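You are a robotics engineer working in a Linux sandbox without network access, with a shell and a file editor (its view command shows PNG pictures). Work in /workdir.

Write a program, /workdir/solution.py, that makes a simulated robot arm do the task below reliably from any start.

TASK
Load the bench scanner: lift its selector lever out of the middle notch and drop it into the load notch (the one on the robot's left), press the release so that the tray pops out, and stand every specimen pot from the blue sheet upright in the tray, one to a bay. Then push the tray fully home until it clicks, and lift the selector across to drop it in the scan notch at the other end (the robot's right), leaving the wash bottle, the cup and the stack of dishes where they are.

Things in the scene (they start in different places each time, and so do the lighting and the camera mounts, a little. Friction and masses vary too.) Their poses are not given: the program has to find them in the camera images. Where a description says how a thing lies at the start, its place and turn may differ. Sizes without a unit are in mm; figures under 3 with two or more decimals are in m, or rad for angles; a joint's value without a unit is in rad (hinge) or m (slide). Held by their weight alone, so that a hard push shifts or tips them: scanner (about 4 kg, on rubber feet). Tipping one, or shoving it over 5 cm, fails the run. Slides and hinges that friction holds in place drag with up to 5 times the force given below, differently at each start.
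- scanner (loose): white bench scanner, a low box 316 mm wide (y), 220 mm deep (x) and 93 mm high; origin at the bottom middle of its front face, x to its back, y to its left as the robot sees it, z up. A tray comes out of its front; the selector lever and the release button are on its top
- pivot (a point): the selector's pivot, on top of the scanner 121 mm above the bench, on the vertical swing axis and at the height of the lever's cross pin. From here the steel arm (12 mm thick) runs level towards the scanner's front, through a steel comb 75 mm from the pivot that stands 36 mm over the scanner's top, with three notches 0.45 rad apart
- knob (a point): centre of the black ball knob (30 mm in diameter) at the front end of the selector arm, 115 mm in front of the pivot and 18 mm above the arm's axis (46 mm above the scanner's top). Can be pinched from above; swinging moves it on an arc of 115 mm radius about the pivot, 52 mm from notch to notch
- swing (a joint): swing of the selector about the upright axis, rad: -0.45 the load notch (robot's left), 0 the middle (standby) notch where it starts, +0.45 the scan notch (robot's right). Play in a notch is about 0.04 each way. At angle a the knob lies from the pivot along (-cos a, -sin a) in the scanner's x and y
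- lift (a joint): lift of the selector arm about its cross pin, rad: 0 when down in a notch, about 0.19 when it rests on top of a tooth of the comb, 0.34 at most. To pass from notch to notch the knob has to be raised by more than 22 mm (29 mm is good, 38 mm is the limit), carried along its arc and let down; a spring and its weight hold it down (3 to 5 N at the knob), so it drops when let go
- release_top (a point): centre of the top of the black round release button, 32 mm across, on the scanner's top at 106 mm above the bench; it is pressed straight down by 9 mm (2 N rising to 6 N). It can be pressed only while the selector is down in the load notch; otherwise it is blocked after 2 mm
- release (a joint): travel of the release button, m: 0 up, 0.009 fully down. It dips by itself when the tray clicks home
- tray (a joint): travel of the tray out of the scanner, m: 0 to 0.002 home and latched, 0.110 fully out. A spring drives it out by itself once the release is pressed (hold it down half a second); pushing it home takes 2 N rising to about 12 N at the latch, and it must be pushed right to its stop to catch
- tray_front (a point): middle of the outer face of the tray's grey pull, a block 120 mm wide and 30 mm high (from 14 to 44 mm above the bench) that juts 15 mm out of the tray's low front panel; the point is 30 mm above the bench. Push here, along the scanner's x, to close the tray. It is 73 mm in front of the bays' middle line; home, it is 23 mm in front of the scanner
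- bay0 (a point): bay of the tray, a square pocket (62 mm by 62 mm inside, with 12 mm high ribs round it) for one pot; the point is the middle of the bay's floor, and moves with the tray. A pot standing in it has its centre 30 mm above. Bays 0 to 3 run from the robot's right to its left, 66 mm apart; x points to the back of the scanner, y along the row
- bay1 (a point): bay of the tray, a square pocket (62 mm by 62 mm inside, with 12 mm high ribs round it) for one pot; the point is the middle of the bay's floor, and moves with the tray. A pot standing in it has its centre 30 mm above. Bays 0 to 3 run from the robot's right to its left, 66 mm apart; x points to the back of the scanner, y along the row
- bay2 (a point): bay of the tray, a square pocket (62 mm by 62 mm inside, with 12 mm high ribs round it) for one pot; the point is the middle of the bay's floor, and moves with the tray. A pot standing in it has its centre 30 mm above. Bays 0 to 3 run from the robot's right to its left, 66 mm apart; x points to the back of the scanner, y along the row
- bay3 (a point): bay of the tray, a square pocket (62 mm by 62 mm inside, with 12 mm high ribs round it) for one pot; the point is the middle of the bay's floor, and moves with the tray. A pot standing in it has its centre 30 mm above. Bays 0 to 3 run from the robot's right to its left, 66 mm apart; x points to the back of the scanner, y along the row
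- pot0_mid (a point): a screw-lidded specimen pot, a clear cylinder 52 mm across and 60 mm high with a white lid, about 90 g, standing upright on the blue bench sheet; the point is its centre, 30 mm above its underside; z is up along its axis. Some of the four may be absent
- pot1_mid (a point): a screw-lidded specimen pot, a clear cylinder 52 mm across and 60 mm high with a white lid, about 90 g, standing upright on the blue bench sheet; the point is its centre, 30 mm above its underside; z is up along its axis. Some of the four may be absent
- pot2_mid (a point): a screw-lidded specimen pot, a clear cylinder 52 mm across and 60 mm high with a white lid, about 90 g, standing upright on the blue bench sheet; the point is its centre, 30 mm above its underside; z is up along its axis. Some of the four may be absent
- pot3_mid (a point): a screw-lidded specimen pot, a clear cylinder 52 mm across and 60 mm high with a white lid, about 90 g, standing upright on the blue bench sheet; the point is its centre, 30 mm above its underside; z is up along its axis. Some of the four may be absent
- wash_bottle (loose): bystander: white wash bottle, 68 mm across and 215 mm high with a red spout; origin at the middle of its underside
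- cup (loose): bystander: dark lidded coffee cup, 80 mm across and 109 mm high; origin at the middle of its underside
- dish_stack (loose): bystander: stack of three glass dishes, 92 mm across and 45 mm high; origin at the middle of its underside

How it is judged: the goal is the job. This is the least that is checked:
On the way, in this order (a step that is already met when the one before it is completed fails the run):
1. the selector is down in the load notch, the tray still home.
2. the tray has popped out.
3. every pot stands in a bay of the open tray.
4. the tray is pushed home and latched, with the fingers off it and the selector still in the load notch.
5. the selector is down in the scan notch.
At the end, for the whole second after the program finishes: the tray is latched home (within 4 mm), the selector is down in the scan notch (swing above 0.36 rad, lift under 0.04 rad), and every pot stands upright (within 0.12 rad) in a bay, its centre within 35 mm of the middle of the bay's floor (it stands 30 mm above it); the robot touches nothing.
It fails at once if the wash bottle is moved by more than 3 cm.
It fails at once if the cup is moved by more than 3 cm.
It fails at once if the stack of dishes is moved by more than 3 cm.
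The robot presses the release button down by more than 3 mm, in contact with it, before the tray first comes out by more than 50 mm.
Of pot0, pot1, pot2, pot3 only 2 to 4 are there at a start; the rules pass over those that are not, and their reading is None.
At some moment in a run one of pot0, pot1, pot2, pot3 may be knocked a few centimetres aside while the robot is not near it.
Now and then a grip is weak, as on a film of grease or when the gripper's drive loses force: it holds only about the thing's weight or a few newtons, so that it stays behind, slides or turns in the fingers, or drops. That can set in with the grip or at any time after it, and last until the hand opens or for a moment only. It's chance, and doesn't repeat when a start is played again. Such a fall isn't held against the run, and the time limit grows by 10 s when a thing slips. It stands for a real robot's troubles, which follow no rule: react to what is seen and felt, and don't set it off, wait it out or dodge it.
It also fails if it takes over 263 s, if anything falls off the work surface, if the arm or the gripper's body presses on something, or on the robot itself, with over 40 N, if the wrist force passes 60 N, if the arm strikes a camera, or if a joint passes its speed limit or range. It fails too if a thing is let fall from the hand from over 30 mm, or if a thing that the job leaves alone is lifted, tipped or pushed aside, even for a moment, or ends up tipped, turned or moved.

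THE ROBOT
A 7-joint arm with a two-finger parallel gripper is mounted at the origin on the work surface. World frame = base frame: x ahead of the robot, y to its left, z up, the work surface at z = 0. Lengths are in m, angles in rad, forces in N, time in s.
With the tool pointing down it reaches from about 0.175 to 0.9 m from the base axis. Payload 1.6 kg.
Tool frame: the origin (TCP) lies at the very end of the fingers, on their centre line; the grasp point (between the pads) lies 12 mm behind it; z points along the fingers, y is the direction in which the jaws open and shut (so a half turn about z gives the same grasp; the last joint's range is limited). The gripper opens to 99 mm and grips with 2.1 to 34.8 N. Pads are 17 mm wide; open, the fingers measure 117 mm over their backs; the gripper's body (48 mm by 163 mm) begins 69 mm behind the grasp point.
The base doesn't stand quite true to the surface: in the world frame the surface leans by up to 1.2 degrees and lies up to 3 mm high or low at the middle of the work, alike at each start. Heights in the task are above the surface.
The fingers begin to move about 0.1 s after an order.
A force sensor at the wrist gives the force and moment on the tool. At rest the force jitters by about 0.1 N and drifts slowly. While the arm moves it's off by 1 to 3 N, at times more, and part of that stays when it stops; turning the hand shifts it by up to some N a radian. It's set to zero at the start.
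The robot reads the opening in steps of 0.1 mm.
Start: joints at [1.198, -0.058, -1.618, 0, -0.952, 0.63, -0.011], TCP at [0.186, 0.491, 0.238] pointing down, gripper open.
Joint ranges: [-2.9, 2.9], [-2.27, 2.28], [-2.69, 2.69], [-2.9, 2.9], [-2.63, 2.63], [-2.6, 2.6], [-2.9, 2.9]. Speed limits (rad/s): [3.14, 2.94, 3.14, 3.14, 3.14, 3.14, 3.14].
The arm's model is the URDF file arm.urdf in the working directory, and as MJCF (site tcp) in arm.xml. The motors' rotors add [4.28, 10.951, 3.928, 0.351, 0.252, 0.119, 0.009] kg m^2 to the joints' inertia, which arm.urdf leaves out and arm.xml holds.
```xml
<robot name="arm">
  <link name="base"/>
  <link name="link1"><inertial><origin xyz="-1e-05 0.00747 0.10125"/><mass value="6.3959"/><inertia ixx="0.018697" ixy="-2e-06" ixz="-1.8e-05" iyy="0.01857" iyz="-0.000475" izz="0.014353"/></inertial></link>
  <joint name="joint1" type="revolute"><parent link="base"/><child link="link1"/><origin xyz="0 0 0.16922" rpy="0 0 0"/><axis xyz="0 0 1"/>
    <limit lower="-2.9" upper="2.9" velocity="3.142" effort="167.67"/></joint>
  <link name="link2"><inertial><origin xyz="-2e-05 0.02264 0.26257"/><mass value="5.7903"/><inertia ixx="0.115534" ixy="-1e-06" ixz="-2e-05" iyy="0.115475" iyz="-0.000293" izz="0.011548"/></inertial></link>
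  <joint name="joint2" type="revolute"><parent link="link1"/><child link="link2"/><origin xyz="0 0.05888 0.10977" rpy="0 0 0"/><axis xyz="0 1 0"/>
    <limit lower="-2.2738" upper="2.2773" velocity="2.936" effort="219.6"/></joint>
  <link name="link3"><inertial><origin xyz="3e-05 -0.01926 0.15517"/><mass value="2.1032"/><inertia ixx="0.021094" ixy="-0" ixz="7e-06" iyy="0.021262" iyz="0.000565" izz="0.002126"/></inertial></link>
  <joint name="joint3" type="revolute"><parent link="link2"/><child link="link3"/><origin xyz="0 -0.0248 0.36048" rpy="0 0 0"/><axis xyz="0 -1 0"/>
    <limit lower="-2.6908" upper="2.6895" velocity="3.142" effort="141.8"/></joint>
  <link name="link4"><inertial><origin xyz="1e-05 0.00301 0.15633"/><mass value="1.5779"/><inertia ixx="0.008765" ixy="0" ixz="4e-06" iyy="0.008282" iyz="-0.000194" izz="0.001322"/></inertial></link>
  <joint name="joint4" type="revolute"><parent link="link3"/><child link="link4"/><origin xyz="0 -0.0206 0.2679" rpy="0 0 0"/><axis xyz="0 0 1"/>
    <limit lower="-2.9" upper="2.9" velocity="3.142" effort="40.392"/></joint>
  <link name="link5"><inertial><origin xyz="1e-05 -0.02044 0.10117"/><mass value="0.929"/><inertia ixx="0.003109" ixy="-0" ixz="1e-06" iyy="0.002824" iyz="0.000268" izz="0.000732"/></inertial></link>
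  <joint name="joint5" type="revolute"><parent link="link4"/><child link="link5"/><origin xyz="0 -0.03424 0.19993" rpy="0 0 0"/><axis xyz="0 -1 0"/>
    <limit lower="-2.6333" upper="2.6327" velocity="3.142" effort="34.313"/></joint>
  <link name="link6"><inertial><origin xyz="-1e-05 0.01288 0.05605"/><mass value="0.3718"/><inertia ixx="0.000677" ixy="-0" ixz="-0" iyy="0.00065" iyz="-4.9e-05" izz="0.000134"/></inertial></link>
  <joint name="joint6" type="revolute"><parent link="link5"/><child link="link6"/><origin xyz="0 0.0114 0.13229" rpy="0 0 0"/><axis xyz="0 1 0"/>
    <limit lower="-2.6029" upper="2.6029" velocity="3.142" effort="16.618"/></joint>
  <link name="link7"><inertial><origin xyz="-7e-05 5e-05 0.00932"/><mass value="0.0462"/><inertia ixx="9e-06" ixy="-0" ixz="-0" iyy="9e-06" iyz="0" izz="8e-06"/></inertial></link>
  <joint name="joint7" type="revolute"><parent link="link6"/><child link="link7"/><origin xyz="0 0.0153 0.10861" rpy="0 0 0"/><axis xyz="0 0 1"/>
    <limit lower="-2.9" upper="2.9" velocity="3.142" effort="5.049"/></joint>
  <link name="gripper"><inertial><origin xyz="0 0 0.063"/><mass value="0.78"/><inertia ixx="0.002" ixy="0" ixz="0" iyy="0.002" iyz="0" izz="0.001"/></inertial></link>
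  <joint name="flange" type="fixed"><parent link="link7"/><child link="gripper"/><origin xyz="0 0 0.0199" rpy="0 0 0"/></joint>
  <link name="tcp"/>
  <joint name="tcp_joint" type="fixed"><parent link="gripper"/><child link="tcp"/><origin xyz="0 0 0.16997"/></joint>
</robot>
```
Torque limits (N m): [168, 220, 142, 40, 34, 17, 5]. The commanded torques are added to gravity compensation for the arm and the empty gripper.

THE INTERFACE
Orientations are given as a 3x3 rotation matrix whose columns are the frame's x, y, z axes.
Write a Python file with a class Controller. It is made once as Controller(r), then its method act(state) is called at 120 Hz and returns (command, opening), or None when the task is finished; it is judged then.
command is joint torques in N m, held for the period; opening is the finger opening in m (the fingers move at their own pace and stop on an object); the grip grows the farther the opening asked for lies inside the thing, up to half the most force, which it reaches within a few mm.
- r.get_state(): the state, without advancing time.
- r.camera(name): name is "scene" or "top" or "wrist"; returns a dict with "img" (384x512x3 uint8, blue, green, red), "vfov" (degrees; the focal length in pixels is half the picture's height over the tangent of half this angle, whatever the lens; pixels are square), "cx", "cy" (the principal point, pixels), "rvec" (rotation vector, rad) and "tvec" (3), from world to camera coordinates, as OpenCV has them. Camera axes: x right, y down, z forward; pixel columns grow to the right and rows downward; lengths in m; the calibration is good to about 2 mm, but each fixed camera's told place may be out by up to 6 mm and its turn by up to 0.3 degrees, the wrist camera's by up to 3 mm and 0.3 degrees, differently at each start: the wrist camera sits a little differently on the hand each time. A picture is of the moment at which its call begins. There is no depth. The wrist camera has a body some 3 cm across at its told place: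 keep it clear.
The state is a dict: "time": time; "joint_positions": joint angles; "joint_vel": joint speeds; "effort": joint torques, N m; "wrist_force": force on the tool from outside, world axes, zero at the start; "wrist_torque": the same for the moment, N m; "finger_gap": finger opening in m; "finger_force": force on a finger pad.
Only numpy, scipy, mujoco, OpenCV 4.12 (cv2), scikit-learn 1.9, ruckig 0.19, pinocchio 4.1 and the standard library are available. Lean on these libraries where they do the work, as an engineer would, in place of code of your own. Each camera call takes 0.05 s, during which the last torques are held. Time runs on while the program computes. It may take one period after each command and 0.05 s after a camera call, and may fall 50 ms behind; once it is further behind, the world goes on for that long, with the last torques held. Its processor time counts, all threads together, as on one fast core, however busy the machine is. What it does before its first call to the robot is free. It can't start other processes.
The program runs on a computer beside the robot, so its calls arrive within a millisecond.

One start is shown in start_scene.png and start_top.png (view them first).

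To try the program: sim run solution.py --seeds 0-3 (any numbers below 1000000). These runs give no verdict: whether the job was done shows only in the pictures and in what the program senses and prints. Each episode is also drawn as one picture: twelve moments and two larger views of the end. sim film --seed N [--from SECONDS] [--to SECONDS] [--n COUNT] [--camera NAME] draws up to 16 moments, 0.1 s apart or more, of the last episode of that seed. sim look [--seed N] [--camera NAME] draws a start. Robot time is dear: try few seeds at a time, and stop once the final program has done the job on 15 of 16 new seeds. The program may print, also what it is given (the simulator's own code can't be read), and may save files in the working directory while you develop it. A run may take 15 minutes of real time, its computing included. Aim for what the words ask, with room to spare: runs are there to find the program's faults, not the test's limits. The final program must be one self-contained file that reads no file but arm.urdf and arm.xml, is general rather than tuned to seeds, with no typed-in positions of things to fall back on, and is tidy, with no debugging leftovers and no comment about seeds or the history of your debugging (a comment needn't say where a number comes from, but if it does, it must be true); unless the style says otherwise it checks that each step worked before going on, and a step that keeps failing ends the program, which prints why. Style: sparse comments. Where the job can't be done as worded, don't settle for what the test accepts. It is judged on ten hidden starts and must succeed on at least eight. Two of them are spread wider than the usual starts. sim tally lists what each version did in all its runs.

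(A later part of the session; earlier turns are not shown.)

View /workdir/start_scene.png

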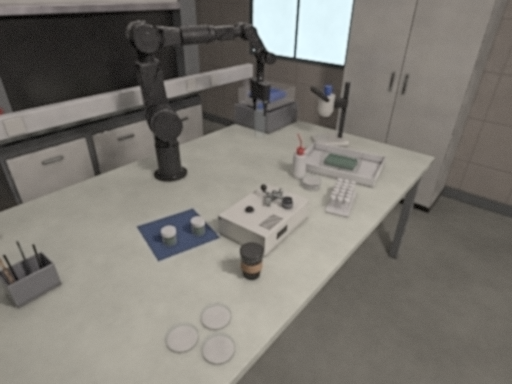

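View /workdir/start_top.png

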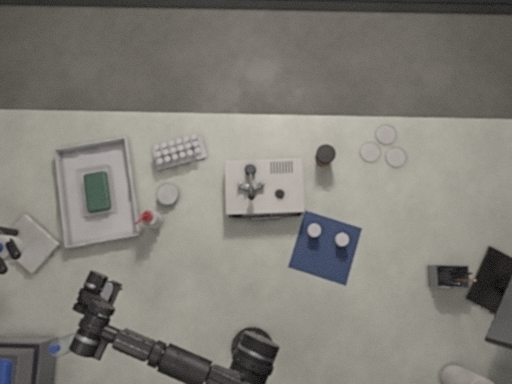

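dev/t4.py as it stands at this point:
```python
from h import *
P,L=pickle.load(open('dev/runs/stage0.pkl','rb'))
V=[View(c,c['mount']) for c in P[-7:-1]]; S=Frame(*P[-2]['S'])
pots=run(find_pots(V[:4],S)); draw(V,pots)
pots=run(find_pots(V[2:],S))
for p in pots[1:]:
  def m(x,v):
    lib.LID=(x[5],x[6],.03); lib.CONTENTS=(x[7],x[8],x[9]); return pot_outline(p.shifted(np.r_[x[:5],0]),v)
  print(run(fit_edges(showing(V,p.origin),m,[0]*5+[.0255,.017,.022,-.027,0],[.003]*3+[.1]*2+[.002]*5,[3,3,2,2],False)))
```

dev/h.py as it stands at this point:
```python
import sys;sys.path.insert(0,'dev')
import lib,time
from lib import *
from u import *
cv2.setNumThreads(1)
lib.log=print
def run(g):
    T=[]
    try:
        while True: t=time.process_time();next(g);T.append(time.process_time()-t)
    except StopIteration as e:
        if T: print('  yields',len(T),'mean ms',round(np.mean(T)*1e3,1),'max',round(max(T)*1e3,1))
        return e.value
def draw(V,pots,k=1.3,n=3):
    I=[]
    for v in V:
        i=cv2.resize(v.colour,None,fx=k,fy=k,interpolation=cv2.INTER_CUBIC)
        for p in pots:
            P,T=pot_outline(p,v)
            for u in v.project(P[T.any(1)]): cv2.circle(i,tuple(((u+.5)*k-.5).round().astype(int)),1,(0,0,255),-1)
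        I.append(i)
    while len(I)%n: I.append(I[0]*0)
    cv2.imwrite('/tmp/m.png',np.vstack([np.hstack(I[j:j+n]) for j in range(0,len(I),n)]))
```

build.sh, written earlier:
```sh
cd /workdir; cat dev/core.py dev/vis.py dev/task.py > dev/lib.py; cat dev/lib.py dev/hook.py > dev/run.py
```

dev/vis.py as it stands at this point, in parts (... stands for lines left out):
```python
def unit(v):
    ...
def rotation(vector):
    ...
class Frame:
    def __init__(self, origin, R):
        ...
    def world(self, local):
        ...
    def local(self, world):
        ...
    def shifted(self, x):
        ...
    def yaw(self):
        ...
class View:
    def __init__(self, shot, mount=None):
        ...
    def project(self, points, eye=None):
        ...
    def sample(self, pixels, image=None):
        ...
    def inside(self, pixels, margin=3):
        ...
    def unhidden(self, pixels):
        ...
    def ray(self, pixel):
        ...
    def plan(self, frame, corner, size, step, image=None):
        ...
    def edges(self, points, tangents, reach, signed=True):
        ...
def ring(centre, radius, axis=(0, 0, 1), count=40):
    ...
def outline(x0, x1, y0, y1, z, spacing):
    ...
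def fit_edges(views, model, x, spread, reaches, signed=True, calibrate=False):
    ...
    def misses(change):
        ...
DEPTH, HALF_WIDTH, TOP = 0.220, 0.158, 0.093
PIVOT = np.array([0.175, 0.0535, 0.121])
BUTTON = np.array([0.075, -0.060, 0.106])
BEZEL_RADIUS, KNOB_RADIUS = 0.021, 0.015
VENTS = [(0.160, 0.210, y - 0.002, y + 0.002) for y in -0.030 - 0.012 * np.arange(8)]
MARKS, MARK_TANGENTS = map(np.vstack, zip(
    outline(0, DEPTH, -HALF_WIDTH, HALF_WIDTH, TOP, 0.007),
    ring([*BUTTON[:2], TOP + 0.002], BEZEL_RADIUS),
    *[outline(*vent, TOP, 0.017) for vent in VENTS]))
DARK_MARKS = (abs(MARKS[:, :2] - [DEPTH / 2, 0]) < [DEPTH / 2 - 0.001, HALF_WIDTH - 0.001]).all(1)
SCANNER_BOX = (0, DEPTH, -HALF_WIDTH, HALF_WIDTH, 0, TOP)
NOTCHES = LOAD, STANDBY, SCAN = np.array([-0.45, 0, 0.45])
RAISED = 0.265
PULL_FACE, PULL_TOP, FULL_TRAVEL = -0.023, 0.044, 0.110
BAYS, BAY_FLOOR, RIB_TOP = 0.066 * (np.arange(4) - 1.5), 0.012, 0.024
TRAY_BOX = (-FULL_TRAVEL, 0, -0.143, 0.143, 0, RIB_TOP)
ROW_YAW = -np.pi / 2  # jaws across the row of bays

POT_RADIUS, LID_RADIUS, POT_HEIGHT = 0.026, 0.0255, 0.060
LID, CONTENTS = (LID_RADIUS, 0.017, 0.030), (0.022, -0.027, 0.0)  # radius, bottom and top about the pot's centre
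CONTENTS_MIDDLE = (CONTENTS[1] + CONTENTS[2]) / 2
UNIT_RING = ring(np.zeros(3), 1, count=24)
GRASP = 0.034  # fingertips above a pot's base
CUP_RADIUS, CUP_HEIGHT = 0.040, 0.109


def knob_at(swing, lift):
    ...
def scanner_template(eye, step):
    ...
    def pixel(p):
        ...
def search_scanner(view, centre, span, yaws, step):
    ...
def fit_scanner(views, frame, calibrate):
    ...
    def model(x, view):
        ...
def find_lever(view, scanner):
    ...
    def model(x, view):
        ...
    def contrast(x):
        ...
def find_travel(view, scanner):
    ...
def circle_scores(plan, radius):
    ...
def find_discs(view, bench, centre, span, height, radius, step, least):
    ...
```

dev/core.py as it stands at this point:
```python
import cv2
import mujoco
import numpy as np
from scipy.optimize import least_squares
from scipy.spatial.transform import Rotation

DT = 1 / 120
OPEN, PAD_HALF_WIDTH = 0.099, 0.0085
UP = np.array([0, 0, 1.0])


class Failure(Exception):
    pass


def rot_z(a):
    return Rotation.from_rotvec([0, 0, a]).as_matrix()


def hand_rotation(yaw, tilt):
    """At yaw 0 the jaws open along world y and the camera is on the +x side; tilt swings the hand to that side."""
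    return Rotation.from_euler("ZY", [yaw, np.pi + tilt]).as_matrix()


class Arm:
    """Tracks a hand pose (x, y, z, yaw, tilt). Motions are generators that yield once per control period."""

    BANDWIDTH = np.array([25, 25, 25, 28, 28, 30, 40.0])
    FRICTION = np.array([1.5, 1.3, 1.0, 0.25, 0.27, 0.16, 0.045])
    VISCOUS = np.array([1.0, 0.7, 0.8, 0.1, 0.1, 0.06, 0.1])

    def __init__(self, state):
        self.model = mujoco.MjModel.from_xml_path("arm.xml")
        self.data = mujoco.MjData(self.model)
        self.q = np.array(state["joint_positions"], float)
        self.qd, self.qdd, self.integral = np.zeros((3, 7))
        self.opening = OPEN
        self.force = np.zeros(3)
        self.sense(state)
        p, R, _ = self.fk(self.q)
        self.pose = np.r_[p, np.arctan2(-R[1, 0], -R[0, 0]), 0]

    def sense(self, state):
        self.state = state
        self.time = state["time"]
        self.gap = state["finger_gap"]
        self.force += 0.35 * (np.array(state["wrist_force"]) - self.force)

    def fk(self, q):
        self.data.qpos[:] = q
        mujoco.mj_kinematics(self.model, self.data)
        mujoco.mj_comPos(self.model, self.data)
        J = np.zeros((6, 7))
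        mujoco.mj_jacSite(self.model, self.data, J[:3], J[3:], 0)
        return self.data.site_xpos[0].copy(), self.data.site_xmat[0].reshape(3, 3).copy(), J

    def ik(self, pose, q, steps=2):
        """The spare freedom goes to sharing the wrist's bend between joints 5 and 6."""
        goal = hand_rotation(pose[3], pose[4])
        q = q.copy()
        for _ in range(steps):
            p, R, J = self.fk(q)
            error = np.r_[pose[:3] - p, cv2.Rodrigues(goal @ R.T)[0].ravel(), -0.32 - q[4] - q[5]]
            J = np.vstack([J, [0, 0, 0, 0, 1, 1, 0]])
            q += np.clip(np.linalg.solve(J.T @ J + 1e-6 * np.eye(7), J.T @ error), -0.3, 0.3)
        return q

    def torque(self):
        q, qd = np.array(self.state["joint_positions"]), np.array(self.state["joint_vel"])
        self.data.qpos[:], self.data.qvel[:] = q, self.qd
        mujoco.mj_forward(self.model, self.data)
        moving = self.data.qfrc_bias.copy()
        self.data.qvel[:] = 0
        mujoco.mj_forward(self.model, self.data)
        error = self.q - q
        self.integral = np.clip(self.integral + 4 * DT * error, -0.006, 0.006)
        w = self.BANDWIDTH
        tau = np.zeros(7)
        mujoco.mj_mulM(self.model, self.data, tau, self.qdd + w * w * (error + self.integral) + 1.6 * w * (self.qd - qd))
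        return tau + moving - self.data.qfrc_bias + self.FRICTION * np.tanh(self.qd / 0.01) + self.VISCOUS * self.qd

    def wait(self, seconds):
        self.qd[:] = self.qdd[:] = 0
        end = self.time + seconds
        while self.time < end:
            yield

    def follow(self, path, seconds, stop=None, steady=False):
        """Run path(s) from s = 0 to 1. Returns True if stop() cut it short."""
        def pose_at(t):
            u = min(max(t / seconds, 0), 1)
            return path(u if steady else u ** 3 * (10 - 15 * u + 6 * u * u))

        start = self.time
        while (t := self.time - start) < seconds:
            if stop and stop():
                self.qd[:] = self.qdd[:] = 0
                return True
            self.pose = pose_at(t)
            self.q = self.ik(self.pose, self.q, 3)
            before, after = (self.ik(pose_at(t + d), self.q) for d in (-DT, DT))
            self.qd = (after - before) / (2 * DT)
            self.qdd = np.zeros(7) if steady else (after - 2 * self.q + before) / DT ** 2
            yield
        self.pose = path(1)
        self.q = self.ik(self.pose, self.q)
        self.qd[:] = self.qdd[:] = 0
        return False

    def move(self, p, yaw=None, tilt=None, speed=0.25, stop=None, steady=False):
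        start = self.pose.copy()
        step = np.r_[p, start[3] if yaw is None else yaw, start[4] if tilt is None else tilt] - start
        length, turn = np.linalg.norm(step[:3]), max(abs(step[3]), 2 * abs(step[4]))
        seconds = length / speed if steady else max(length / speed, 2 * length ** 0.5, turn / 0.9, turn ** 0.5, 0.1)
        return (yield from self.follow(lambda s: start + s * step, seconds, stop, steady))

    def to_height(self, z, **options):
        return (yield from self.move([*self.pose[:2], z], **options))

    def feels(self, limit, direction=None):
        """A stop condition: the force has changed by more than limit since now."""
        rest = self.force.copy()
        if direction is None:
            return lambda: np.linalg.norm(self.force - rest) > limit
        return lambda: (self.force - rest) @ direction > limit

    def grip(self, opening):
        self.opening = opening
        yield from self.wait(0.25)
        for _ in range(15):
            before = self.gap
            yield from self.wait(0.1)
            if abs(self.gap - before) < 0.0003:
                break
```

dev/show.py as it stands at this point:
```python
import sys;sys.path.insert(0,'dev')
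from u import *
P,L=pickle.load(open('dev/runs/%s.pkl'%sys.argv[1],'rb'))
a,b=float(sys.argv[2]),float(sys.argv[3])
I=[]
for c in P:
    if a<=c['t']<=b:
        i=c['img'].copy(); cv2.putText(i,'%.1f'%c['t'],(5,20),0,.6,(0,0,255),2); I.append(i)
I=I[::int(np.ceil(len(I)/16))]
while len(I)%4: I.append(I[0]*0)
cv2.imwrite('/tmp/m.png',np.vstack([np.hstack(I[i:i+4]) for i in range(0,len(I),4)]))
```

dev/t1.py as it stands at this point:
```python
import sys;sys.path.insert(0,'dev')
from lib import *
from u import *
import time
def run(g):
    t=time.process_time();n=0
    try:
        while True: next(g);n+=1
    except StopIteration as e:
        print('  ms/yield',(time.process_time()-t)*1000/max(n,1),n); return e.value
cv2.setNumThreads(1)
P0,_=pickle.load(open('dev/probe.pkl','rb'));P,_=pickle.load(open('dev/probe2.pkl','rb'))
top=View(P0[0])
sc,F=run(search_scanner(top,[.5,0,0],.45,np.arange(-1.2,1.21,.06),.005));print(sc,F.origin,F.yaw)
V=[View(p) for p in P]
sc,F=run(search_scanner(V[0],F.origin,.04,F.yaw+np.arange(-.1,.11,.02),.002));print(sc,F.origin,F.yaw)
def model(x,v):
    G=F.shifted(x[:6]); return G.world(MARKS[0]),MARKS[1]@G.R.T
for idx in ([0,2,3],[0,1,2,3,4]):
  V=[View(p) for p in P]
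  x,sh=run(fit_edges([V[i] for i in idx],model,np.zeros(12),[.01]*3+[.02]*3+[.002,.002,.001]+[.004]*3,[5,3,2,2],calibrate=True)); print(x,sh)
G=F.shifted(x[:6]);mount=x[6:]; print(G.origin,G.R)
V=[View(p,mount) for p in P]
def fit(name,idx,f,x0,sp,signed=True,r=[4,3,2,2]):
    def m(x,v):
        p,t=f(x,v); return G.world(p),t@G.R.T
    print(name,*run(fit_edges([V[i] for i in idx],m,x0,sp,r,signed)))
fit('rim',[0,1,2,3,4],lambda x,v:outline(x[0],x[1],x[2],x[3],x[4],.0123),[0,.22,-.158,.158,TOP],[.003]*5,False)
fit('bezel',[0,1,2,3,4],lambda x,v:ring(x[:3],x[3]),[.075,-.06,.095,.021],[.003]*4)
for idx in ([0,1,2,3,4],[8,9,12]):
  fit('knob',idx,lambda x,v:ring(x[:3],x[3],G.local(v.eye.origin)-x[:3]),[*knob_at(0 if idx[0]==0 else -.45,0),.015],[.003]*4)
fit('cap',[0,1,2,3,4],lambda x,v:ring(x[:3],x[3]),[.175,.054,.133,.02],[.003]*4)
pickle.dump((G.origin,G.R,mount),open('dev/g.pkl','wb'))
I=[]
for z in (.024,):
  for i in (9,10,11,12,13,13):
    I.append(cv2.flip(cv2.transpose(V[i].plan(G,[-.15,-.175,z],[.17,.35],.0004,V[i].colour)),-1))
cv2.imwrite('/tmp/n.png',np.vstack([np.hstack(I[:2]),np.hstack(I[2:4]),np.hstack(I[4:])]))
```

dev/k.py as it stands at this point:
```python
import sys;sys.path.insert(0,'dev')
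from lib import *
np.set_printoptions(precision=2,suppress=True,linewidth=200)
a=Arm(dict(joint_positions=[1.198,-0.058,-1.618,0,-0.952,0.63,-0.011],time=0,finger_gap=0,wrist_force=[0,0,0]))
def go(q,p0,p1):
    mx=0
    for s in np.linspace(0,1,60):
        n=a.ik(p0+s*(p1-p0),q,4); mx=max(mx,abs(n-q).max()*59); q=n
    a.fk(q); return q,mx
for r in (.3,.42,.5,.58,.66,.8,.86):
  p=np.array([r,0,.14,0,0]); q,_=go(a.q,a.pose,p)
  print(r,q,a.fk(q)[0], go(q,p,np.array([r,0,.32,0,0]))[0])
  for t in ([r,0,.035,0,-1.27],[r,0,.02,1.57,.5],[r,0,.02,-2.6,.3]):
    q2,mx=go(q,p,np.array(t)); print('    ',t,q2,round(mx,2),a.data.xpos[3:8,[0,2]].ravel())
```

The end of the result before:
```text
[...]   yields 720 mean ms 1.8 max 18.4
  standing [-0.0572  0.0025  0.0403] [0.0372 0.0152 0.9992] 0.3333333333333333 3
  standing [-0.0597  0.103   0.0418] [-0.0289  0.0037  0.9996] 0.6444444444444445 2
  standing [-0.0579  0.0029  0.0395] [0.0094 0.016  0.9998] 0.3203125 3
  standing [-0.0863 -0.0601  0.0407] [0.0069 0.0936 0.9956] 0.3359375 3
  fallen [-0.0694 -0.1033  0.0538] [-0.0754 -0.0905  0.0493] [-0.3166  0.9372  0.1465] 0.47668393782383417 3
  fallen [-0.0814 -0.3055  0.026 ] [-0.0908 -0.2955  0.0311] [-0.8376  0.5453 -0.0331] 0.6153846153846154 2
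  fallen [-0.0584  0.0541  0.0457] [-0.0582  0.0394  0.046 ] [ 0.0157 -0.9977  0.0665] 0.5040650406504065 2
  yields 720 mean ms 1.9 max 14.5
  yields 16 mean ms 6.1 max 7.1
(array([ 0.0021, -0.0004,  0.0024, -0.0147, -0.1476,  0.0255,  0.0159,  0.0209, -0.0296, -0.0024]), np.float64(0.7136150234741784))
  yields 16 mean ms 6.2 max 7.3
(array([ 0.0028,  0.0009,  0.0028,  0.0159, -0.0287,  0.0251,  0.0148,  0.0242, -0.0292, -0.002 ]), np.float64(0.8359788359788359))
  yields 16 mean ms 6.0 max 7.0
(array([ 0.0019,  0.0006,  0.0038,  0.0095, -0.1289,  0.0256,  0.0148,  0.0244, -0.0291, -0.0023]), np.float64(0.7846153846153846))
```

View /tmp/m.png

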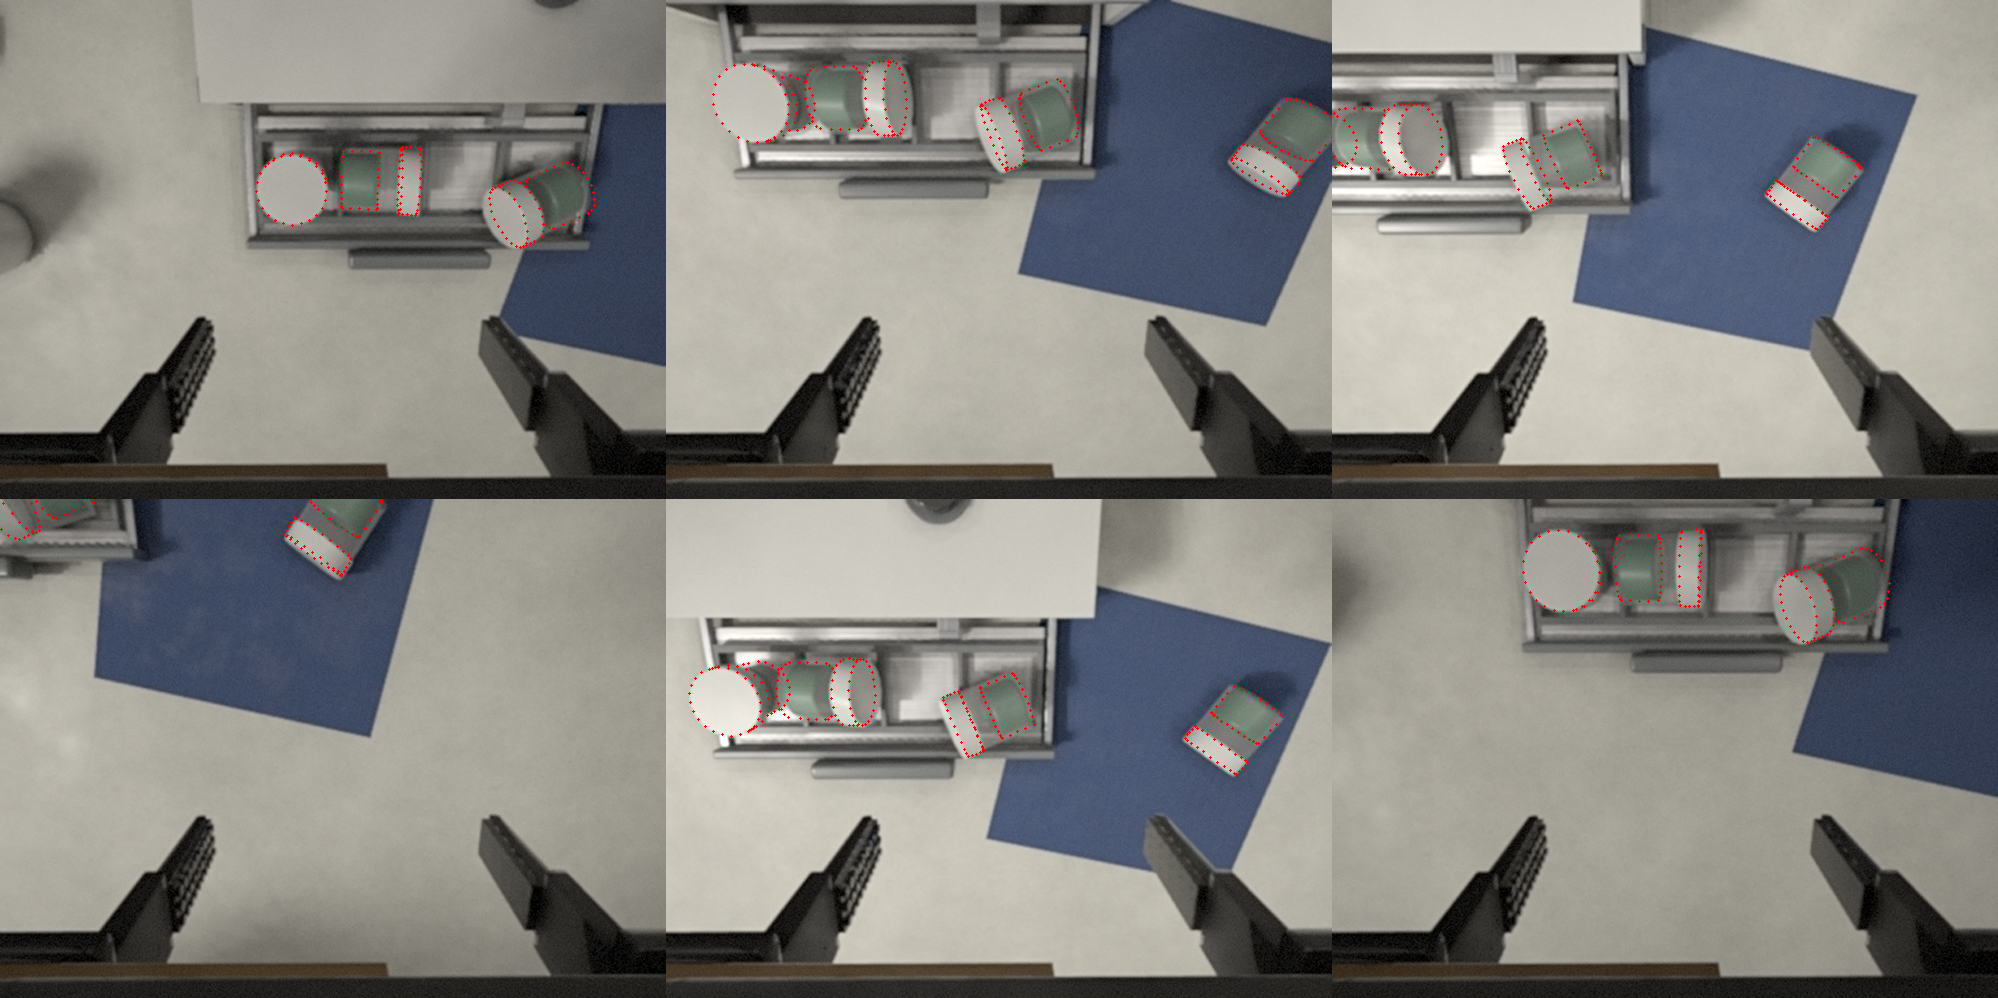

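```bash
cd /workdir && python - <<'E'
s=open('dev/vis.py').read()
s=s.replace("(LID_RADIUS, 0.017, 0.030), (0.022, -0.027, 0.0)","(LID_RADIUS, 0.015, 0.030), (0.0235, -0.029, -0.002)")
open('dev/vis.py','w').write(s)
s=open('dev/core.py').read()
s=s.replace('''        """The spare freedom goes to sharing the wrist's bend between joints 5 and 6."""
        goal = hand_rotation(pose[3], pose[4])
''','''        """The spare freedom sets q5 + q6: more at long reach, less (an S, never straight) when the hand points outward."""
        goal = hand_rotation(pose[3], pose[4])
        stretch = np.linalg.norm(pose[:3] - 0.3 * goal[:, 2] - [0, 0, 0.279])
        outward = max(0, goal[:2, 2] @ pose[:2] / np.hypot(*pose[:2]))
        bend = -0.32 + 60 * max(0, stretch - 0.75) ** 2 - 1.9 * outward ** 2
''').replace("-0.32 - q[4] - q[5]","bend - q[4] - q[5]")
open('dev/core.py','w').write(s)
E
sh dev/build.sh; sed -i 's/for r in .*/for r in (.45,.5,.55,.6,.66,.72,.8,.84):/; s/for t in .*/for t in ([r,0,.035,0,-1.27],[r,0,.14,0.1,-1.27]):/' dev/k.py; python dev/k.py; python dev/t4.py | head -16
cat > dev/t5.py <<'E'
from h import *
for f in ('04962c89',):
  P,L=pickle.load(open('dev/runs/%s.pkl'%f,'rb'))
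  I=[]
  for c in P:
    if abs(c['gap']-.0517)<.001:
        v=View(c,c['mount']); m=green_mask(v)[160:260,245:285]; r=np.nonzero(m)[0]; print(round(c['t'],1),len(r),r.mean(),r.min(),r.max()); I.append(c['img'][130:370,130:400])
  cv2.imwrite('/tmp/n.png',np.hstack(I))
E
python dev/t5.py
```

View /tmp/n.png

```text
0.45 [-0.01 -0.22 -1.96 -0.   -0.86  0.54 -0.01] [0.45 0.   0.14] [-0.01 -0.27 -1.65 -0.   -1.04  0.72 -0.01]
     [0.45, 0, 0.035, 0, -1.27] [-0.49  0.67 -2.9   2.68 -1.85 -0.2  -3.34] 30.95 [0.21 0.56 0.11 0.32 0.03 0.14 0.17 0.13 0.27 0.09]
     [0.45, 0, 0.14, 0.1, -1.27] [-1.18 -1.05 -3.08  1.42 -1.61 -0.43 -1.96] 12.9 [-0.09  0.46 -0.02  0.34  0.04  0.22  0.16  0.21  0.27  0.2 ]
0.5 [-0.01 -0.08 -1.83 -0.   -0.85  0.53 -0.01] [0.5  0.   0.14] [-0.01 -0.13 -1.53 -0.   -1.03  0.71 -0.01]
     [0.5, 0, 0.035, 0, -1.27] [-0.23  0.58 -2.81  2.92 -1.78 -0.27 -3.2 ] 21.95 [0.2  0.58 0.13 0.32 0.08 0.13 0.22 0.12 0.32 0.09]
     [0.5, 0, 0.14, 0.1, -1.27] [-0.78 -0.24 -2.93  2.08 -1.52 -0.51 -2.73] 6.94 [-0.04  0.63  0.03  0.39  0.09  0.2   0.21  0.22  0.32  0.2 ]
0.55 [-0.01  0.06 -1.69 -0.   -0.85  0.53 -0.01] [ 0.55 -0.    0.14] [-0.01  0.01 -1.39 -0.   -1.03  0.71 -0.01]
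     [0.55, 0, 0.035, 0, -1.27] [-0.15  0.56 -2.71  2.99 -1.73 -0.33 -3.16] 32.84 [0.2  0.58 0.16 0.32 0.13 0.12 0.27 0.12 0.37 0.09]
     [0.55, 0, 0.14, 0.1, -1.27] [-0.52 -0.03 -2.81  2.41 -1.51 -0.53 -2.89] 9.36 [0.01 0.64 0.08 0.39 0.14 0.19 0.26 0.22 0.37 0.2 ]
0.6 [-0.01  0.2  -1.54 -0.   -0.86  0.54 -0.01] [0.6  0.   0.14] [-0.01  0.15 -1.25 -0.   -1.03  0.71 -0.01]
     [0.6, 0, 0.035, 0, -1.27] [-0.11  0.58 -2.59  3.03 -1.68 -0.38 -3.15] 50.86 [0.2  0.58 0.19 0.31 0.18 0.11 0.31 0.12 0.42 0.09]
     [0.6, 0, 0.14, 0.1, -1.27] [-0.38  0.1  -2.68  2.57 -1.5  -0.54 -2.94] 12.02 [0.05 0.64 0.13 0.39 0.19 0.19 0.31 0.23 0.42 0.2 ]
0.66 [-0.01  0.36 -1.35 -0.   -0.88  0.56 -0.01] [0.66 0.   0.14] [-0.01  0.32 -1.04 -0.   -1.05  0.73 -0.01]
     [0.66, 0, 0.035, 0, -1.27] [-0.09  0.62 -2.45  3.05 -1.62 -0.43 -3.13] 70.8 [0.21 0.57 0.23 0.31 0.24 0.11 0.37 0.12 0.48 0.09]
     [0.66, 0, 0.14, 0.1, -1.27] [-0.29  0.23 -2.52  2.67 -1.48 -0.56 -2.96] 15.54 [0.09 0.63 0.18 0.38 0.25 0.19 0.37 0.23 0.48 0.2 ]
0.72 [-0.01  0.53 -1.13 -0.   -0.9   0.58 -0.01] [0.72 0.   0.14] [-0.01  0.49 -0.84 -0.   -1.    0.81 -0.01]
     [0.72, 0, 0.035, 0, -1.27] [-0.01  0.39 -2.05 -0.02 -0.74 -1.31  0.01] 35.4 [0.14 0.61 0.31 0.41 0.44 0.26 0.43 0.12 0.54 0.09]
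     [0.72, 0, 0.14, 0.1, -1.27] [-0.24  0.34 -2.36  2.71 -1.45 -0.58 -2.96] 19.66 [0.13 0.62 0.23 0.38 0.31 0.19 0.43 0.23 0.54 0.2 ]
0.8 [-0.01  0.74 -0.85  0.   -0.8   0.75 -0.01] [ 0.8  -0.    0.14] [-0.01  0.67 -0.67 -0.   -0.63  1.17 -0.01]
     [0.8, 0, 0.035, 0, -1.27] [-0.01  0.54 -1.82 -0.02 -0.78 -1.27  0.01] 53.82 [0.19 0.59 0.37 0.4  0.52 0.26 0.51 0.12 0.62 0.09]
     [0.8, 0, 0.14, 0.1, -1.27] [-0.19  0.49 -2.14  2.74 -1.41 -0.63 -2.94] 25.07 [0.17 0.6  0.3  0.36 0.39 0.18 0.51 0.23 0.62 0.2 ]
0.84 [-0.01  0.82 -0.76  0.   -0.6   0.95 -0.01] [0.84 0.   0.14] [-0.01  0.77 -0.6  -0.   -0.31  1.46 -0.01]
     [0.84, 0, 0.035, 0, -1.27] [-0.01  0.62 -1.7  -0.02 -0.8  -1.25  0.01] 52.4 [0.21 0.57 0.41 0.39 0.55 0.26 0.55 0.12 0.66 0.09]
     [0.84, 0, 0.14, 0.1, -1.27] [-0.18  0.56 -2.02  2.74 -1.39 -0.65 -2.92] 26.17 [0.2  0.58 0.33 0.36 0.43 0.18 0.55 0.23 0.66 0.2 ]
  standing [-0.0624  0.1037  0.042 ] [ 0.0673 -0.0264  0.9974] 0.8433734939759037 2
  standing [-0.0775 -0.0639  0.0422] [ 0.044  -0.0626  0.9971] 0.29508196721311475 3
  standing [-0.0519 -0.0145  0.0433] [0.051  0.0042 0.9987] 0.27906976744186046 3
  standing [-0.0577  0.0043  0.0385] [ 0.0288 -0.0197  0.9994] 0.3712121212121212 3
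  fallen [-0.0564  0.0527  0.0539] [-0.0575  0.0357  0.0453] [ 0.0051 -0.9827  0.1852] 0.6935483870967742 2
  fallen [-0.0667 -0.1035  0.054 ] [-0.0751 -0.087   0.0486] [-0.3494  0.8916  0.2881] 0.5862068965517241 3
  fallen [-0.0811 -0.3048  0.028 ] [-0.0931 -0.295   0.0294] [-0.8333  0.5525 -0.0176] 0.8333333333333334 1
  yields 720 mean ms 1.7 max 16.0
  standing [-0.0574  0.0017  0.0404] [0.0509 0.0642 0.9966] 0.3969465648854962 3
  standing [-0.0602  0.1026  0.0419] [-0.015   0.0142  0.9998] 0.6526315789473685 2
  standing [-0.0583  0.0024  0.0396] [0.0344 0.027  0.999 ] 0.3511450381679389 3
  standing [-0.0871 -0.0604  0.041 ] [0.0341 0.1106 0.9933] 0.4076923076923077 3
  fallen [-0.0694 -0.1033  0.0538] [-0.0763 -0.0879  0.0474] [-0.3083  0.9132  0.2666] 0.5686274509803921 3
  fallen [-0.0814 -0.3055  0.026 ] [-0.0932 -0.2951  0.0287] [-0.8337  0.552  -0.0159] 0.8153846153846154 2
  fallen [-0.0582  0.0538  0.0457] [-0.0578  0.0369  0.0446] [ 0.0095 -0.9894  0.1446] 0.5522388059701493 2
  yields 720 mean ms 1.9 max 16.2
/workdir/dev/t5.py:7: RuntimeWarning: Mean of empty slice.
  v=View(c,c['mount']); m=green_mask(v)[160:260,245:285]; r=np.nonzero(m)[0]; print(round(c['t'],1),len(r),r.mean(),r.min(),r.max()); I.append(c['img'][130:370,130:400])
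numpy/_core/_methods.py:144: RuntimeWarning: invalid value encountered in scalar divide
  ret = ret.dtype.type(ret / rcount)
Traceback (most recent call last):
  File "/workdir/dev/t5.py", line 7, in <module>
    v=View(c,c['mount']); m=green_mask(v)[160:260,245:285]; r=np.nonzero(m)[0]; print(round(c['t'],1),len(r),r.mean(),r.min(),r.max()); I.append(c['img'][130:370,130:400])
                                                                                                                      ~~~~~^^
ValueError: zero-size array to reduction operation minimum which has no identity
```

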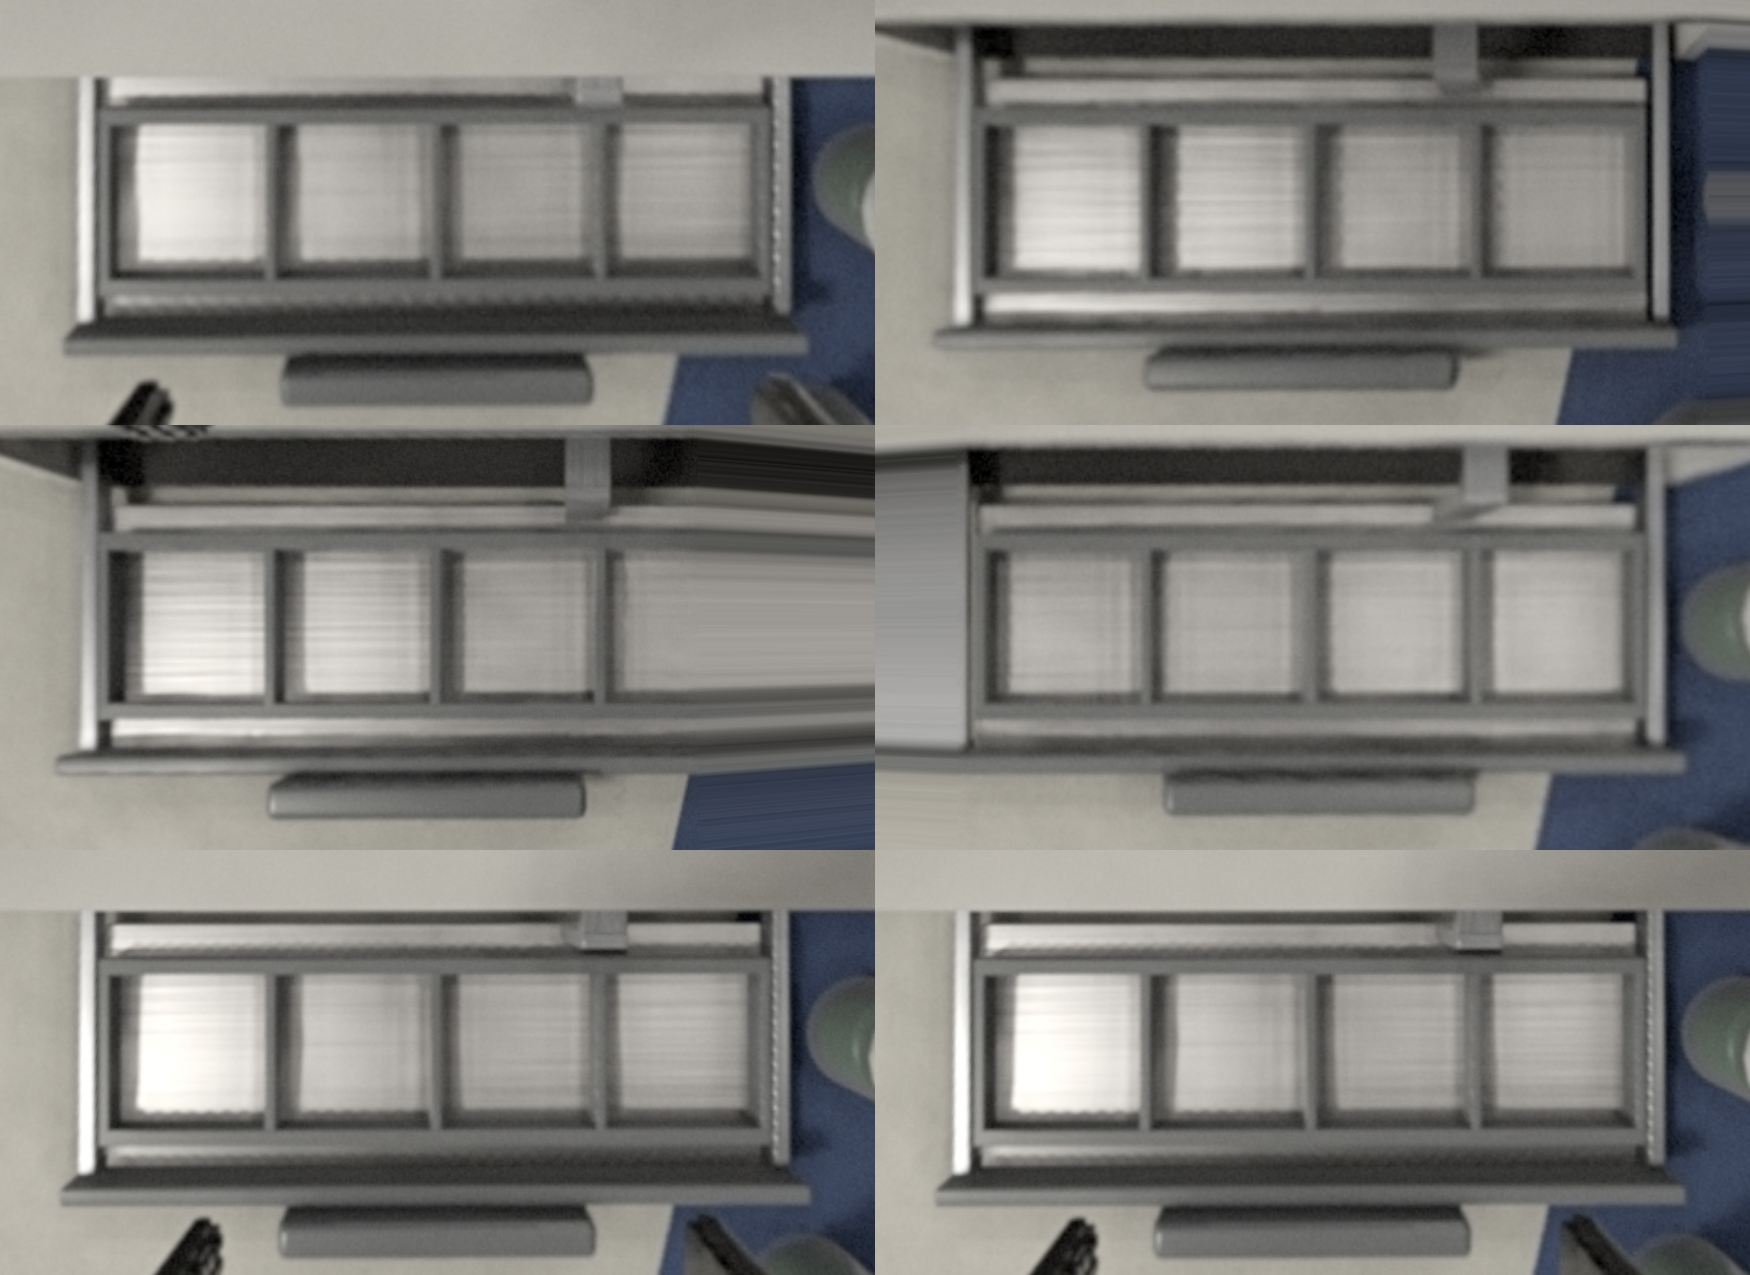

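```bash
cd /workdir && python - <<'E'
import sys;sys.path.insert(0,'dev')
from h import *
P,L=pickle.load(open('dev/runs/04962c89.pkl','rb'))
I=[c['img'][130:370,130:400] for c in P if abs(c['gap']-.0517)<.001]
for i in I: print(i[40:110:4,135].reshape(-1,3).T)
cv2.imwrite('/tmp/n.png',np.vstack([np.hstack(I),cv2.resize(np.hstack([c['img'] for c in P if 22<c['t']<24 or 51<c['t']<52]),(1620,405))]))
E
```

View /tmp/n.png

```text
[[105 112 117 113 115 123 114 103 100  99  94  86 107 107 109 127 165 166]
 [ 77  82  88  84  88 106 103  99 101 100  96  89 107 108 111 133 176 179]
 [ 63  68  73  70  75  98  96  91  93  92  88  85 103 103 106 129 173 176]]
[[107 132 131 133 118 114 123  96  96  97  96  78 128 125 121 132 119 117]
 [109 137 137 140 124 120 129 103 103 104 104  85 136 133 128 140 129 128]
 [107 134 134 136 121 117 125  98  96  97  97  80 133 129 124 137 127 126]]
[[ 92  90  99 105 105 119 119 101  97  96  97  85 116 116 110 110 177 185]
 [ 68  66  73  79  79 103 108  99  99  99 100  90 122 121 115 117 189 198]
 [ 56  54  60  66  67  95 102  92  92  92  93  85 119 119 112 115 186 196]]
[[110 126 124 124 110 106 113  94  95  95  95  72 122 126 125 130 111 112]
 [112 131 130 130 116 112 119 100 102 101 102  79 130 135 134 139 121 122]
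 [110 128 127 127 113 109 115  95  95  95  96  74 127 132 131 136 119 120]]
[[113 113 109 113 102 122 117 110 100 104 101  95 114 124 128 127 136 156]
 [ 83  83  80  84  77 108 108 108 102 107 105 101 118 130 134 134 147 168]
 [ 69  69  66  70  65 101 101  99  93  98  96  95 115 127 131 131 145 166]]
[[101 113 117 124 117 106 116  97  90  91  89  75 119 122 122 118 118 131]
 [103 118 123 130 123 111 122 103  97  97  95  81 126 130 129 125 128 142]
 [101 115 120 127 120 108 119  98  91  91  89  76 123 126 125 122 126 141]]
```

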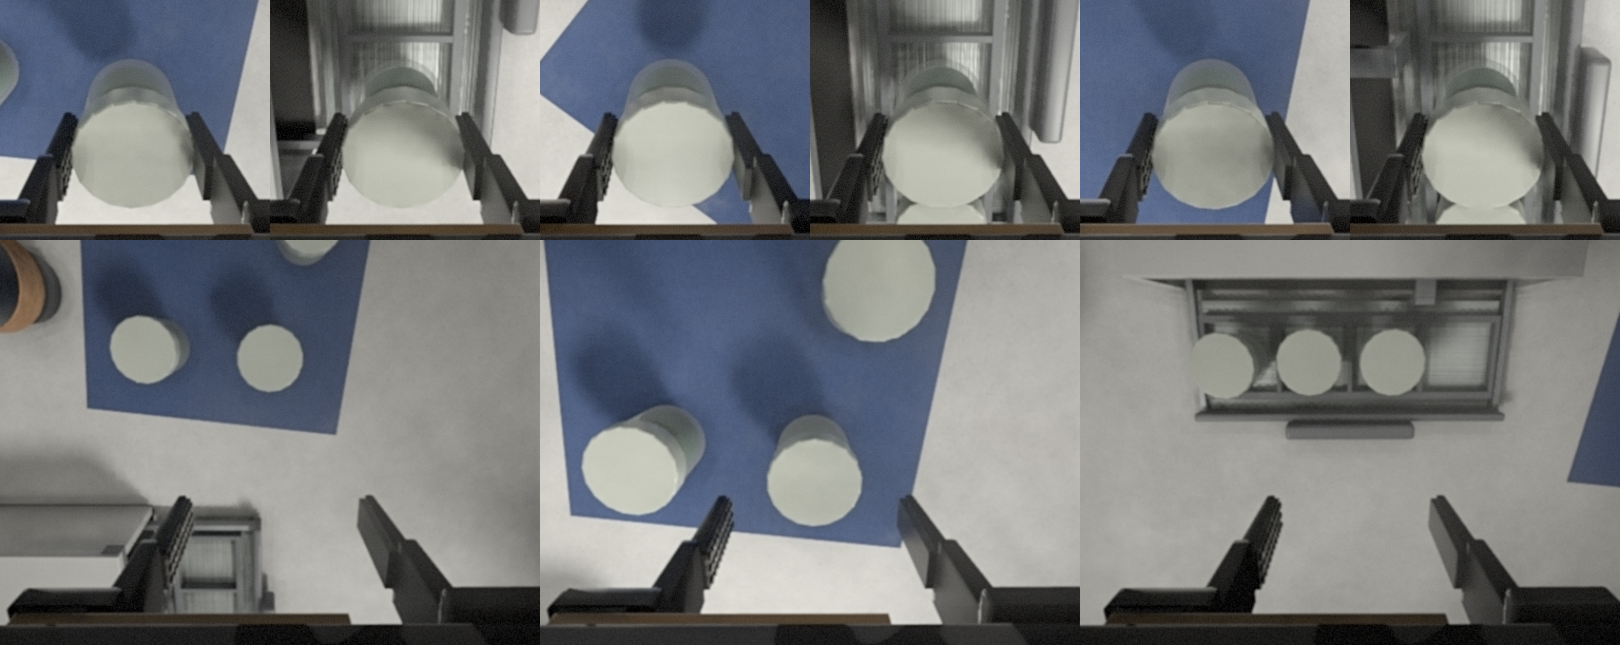

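```bash
cd /workdir && python - <<'E'
s=open('dev/core.py').read()
s=s.replace('''"""The spare freedom sets q5 + q6: more at long reach, less (an S, never straight) when the hand points outward."""''','''"""The spare freedom shares the wrist's bend between joints 5 and 6, and straightens joint 5 at long reach."""''')
s=s.replace("        outward = max(0, goal[:2, 2] @ pose[:2] / np.hypot(*pose[:2]))\n","").replace(" - 1.9 * outward ** 2","")
open('dev/core.py','w').write(s)
E
sh dev/build.sh; sed -i 's/for r in .*/for r in (.42,.5,.6,.72):/; s/for t in .*/for t in ([r,0,.035,0.9,-1.27],[r,0,.035,1.2,-1.27],[r,0,.035,1.5,-1.27],[r,0,.15,1.2,-1.27]):/; s/q2,mx=go(q,p,np.array(t))/pp=np.array([r,0,.15,t[3],.25]); q2,mx=go(go(q,p,pp)[0],pp,np.array(t))/; s/xpos\[3:8,\[0,2\]\]/xpos[4:8]/' dev/k.py; python dev/k.py
```

```text
0.42 [-0.01 -0.31 -2.04 -0.   -0.87  0.55 -0.01] [0.42 0.   0.14] [-0.01 -0.36 -1.71 -0.   -1.05  0.73 -0.01]
     [0.42, 0, 0.035, 0.9, -1.27] [-1.06  0.25 -2.37  1.09 -0.91  0.59 -2.66] 2.42 [ 0.12 -0.19  0.4   0.14 -0.26  0.21  0.23 -0.22  0.12  0.31 -0.14  0.09]
     [0.42, 0, 0.035, 1.2, -1.27] [-0.94  0.42 -2.11  0.94 -0.97  0.65 -2.63] 2.0 [ 0.19 -0.23  0.39  0.23 -0.32  0.21  0.3  -0.26  0.12  0.35 -0.17  0.09]
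     [0.42, 0, 0.035, 1.5, -1.27] [-0.8   0.57 -1.85  0.81 -1.04  0.72 -2.62] 1.76 [ 0.27 -0.26  0.38  0.33 -0.36  0.21  0.39 -0.29  0.12  0.41 -0.18  0.09]
     [0.42, 0, 0.15, 1.2, -1.27] [-0.95  0.11 -2.16  0.96 -1.05  0.73 -2.43] 1.75 [ 0.15 -0.19  0.46  0.22 -0.31  0.31  0.3  -0.26  0.23  0.35 -0.17  0.21]
0.5 [-0.01 -0.08 -1.83 -0.   -0.85  0.53 -0.01] [0.5  0.   0.14] [-0.01 -0.13 -1.53 -0.   -1.03  0.71 -0.01]
     [0.5, 0, 0.035, 0.9, -1.27] [-0.88  0.35 -2.24  1.24 -0.87  0.55 -2.6 ] 2.42 [ 0.18 -0.19  0.39  0.22 -0.26  0.2   0.31 -0.22  0.12  0.39 -0.14  0.09]
     [0.5, 0, 0.035, 1.2, -1.27] [-0.81  0.52 -1.96  1.05 -0.95  0.63 -2.55] 1.88 [ 0.25 -0.24  0.38  0.3  -0.32  0.2   0.38 -0.26  0.12  0.43 -0.17  0.09]
     [0.5, 0, 0.035, 1.5, -1.27] [-0.71  0.69 -1.68  0.89 -1.04  0.72 -2.53] 1.59 [ 0.32 -0.26  0.37  0.4  -0.36  0.21  0.47 -0.29  0.12  0.49 -0.18  0.09]
     [0.5, 0, 0.15, 1.2, -1.27] [-0.82  0.25 -2.01  1.05 -1.01  0.69 -2.36] 1.62 [ 0.21 -0.21  0.46  0.29 -0.32  0.31  0.39 -0.26  0.23  0.43 -0.17  0.21]
0.6 [-0.01  0.2  -1.54 -0.   -0.86  0.54 -0.01] [0.6  0.   0.14] [-0.01  0.15 -1.25 -0.   -1.03  0.71 -0.01]
     [0.6, 0, 0.035, 0.9, -1.27] [-0.71  0.49 -2.04  1.36 -0.83  0.51 -2.52] 2.39 [ 0.25 -0.2   0.38  0.31 -0.26  0.19  0.41 -0.22  0.11  0.49 -0.14  0.09]
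     [0.6, 0, 0.035, 1.2, -1.27] [-0.68  0.67 -1.74  1.14 -0.93  0.61 -2.45] 1.74 [ 0.32 -0.24  0.36  0.4  -0.33  0.2   0.48 -0.26  0.11  0.53 -0.17  0.09]
     [0.6, 0, 0.035, 1.5, -1.27] [-0.62  0.85 -1.42  0.98 -1.04  0.72 -2.41] 1.56 [ 0.4  -0.27  0.35  0.5  -0.36  0.2   0.57 -0.29  0.11  0.59 -0.18  0.09]
     [0.6, 0, 0.15, 1.2, -1.27] [-0.69  0.43 -1.78  1.14 -0.98  0.66 -2.28] 1.61 [ 0.29 -0.22  0.45  0.39 -0.32  0.3   0.49 -0.27  0.23  0.53 -0.17  0.21]
0.72 [-0.01  0.53 -1.13 -0.   -0.9   0.58 -0.01] [0.72 0.   0.14] [-0.01  0.49 -0.84 -0.   -1.    0.81 -0.01]
     [0.72, 0, 0.035, 0.9, -1.27] [-0.57  0.68 -1.75  1.44 -0.8   0.48 -2.4 ] 2.3 [ 0.34 -0.21  0.36  0.43 -0.27  0.18  0.53 -0.22  0.11  0.61 -0.14  0.09]
     [0.72, 0, 0.035, 1.2, -1.27] [-0.57  0.87 -1.41  1.21 -0.92  0.6  -2.3 ] 1.68 [ 0.41 -0.25  0.34  0.51 -0.33  0.18  0.61 -0.27  0.11  0.65 -0.17  0.09]
     [0.72, 0, 0.035, 1.5, -1.27] [-0.53  1.08 -1.02  1.07 -1.04  0.75 -2.23] 1.53 [ 0.48 -0.27  0.31  0.61 -0.36  0.18  0.69 -0.29  0.11  0.71 -0.18  0.09]
     [0.72, 0, 0.15, 1.2, -1.27] [-0.57  0.66 -1.46  1.21 -0.95  0.63 -2.16] 1.61 [ 0.39 -0.23  0.42  0.51 -0.33  0.29  0.61 -0.27  0.23  0.65 -0.17  0.21]
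```

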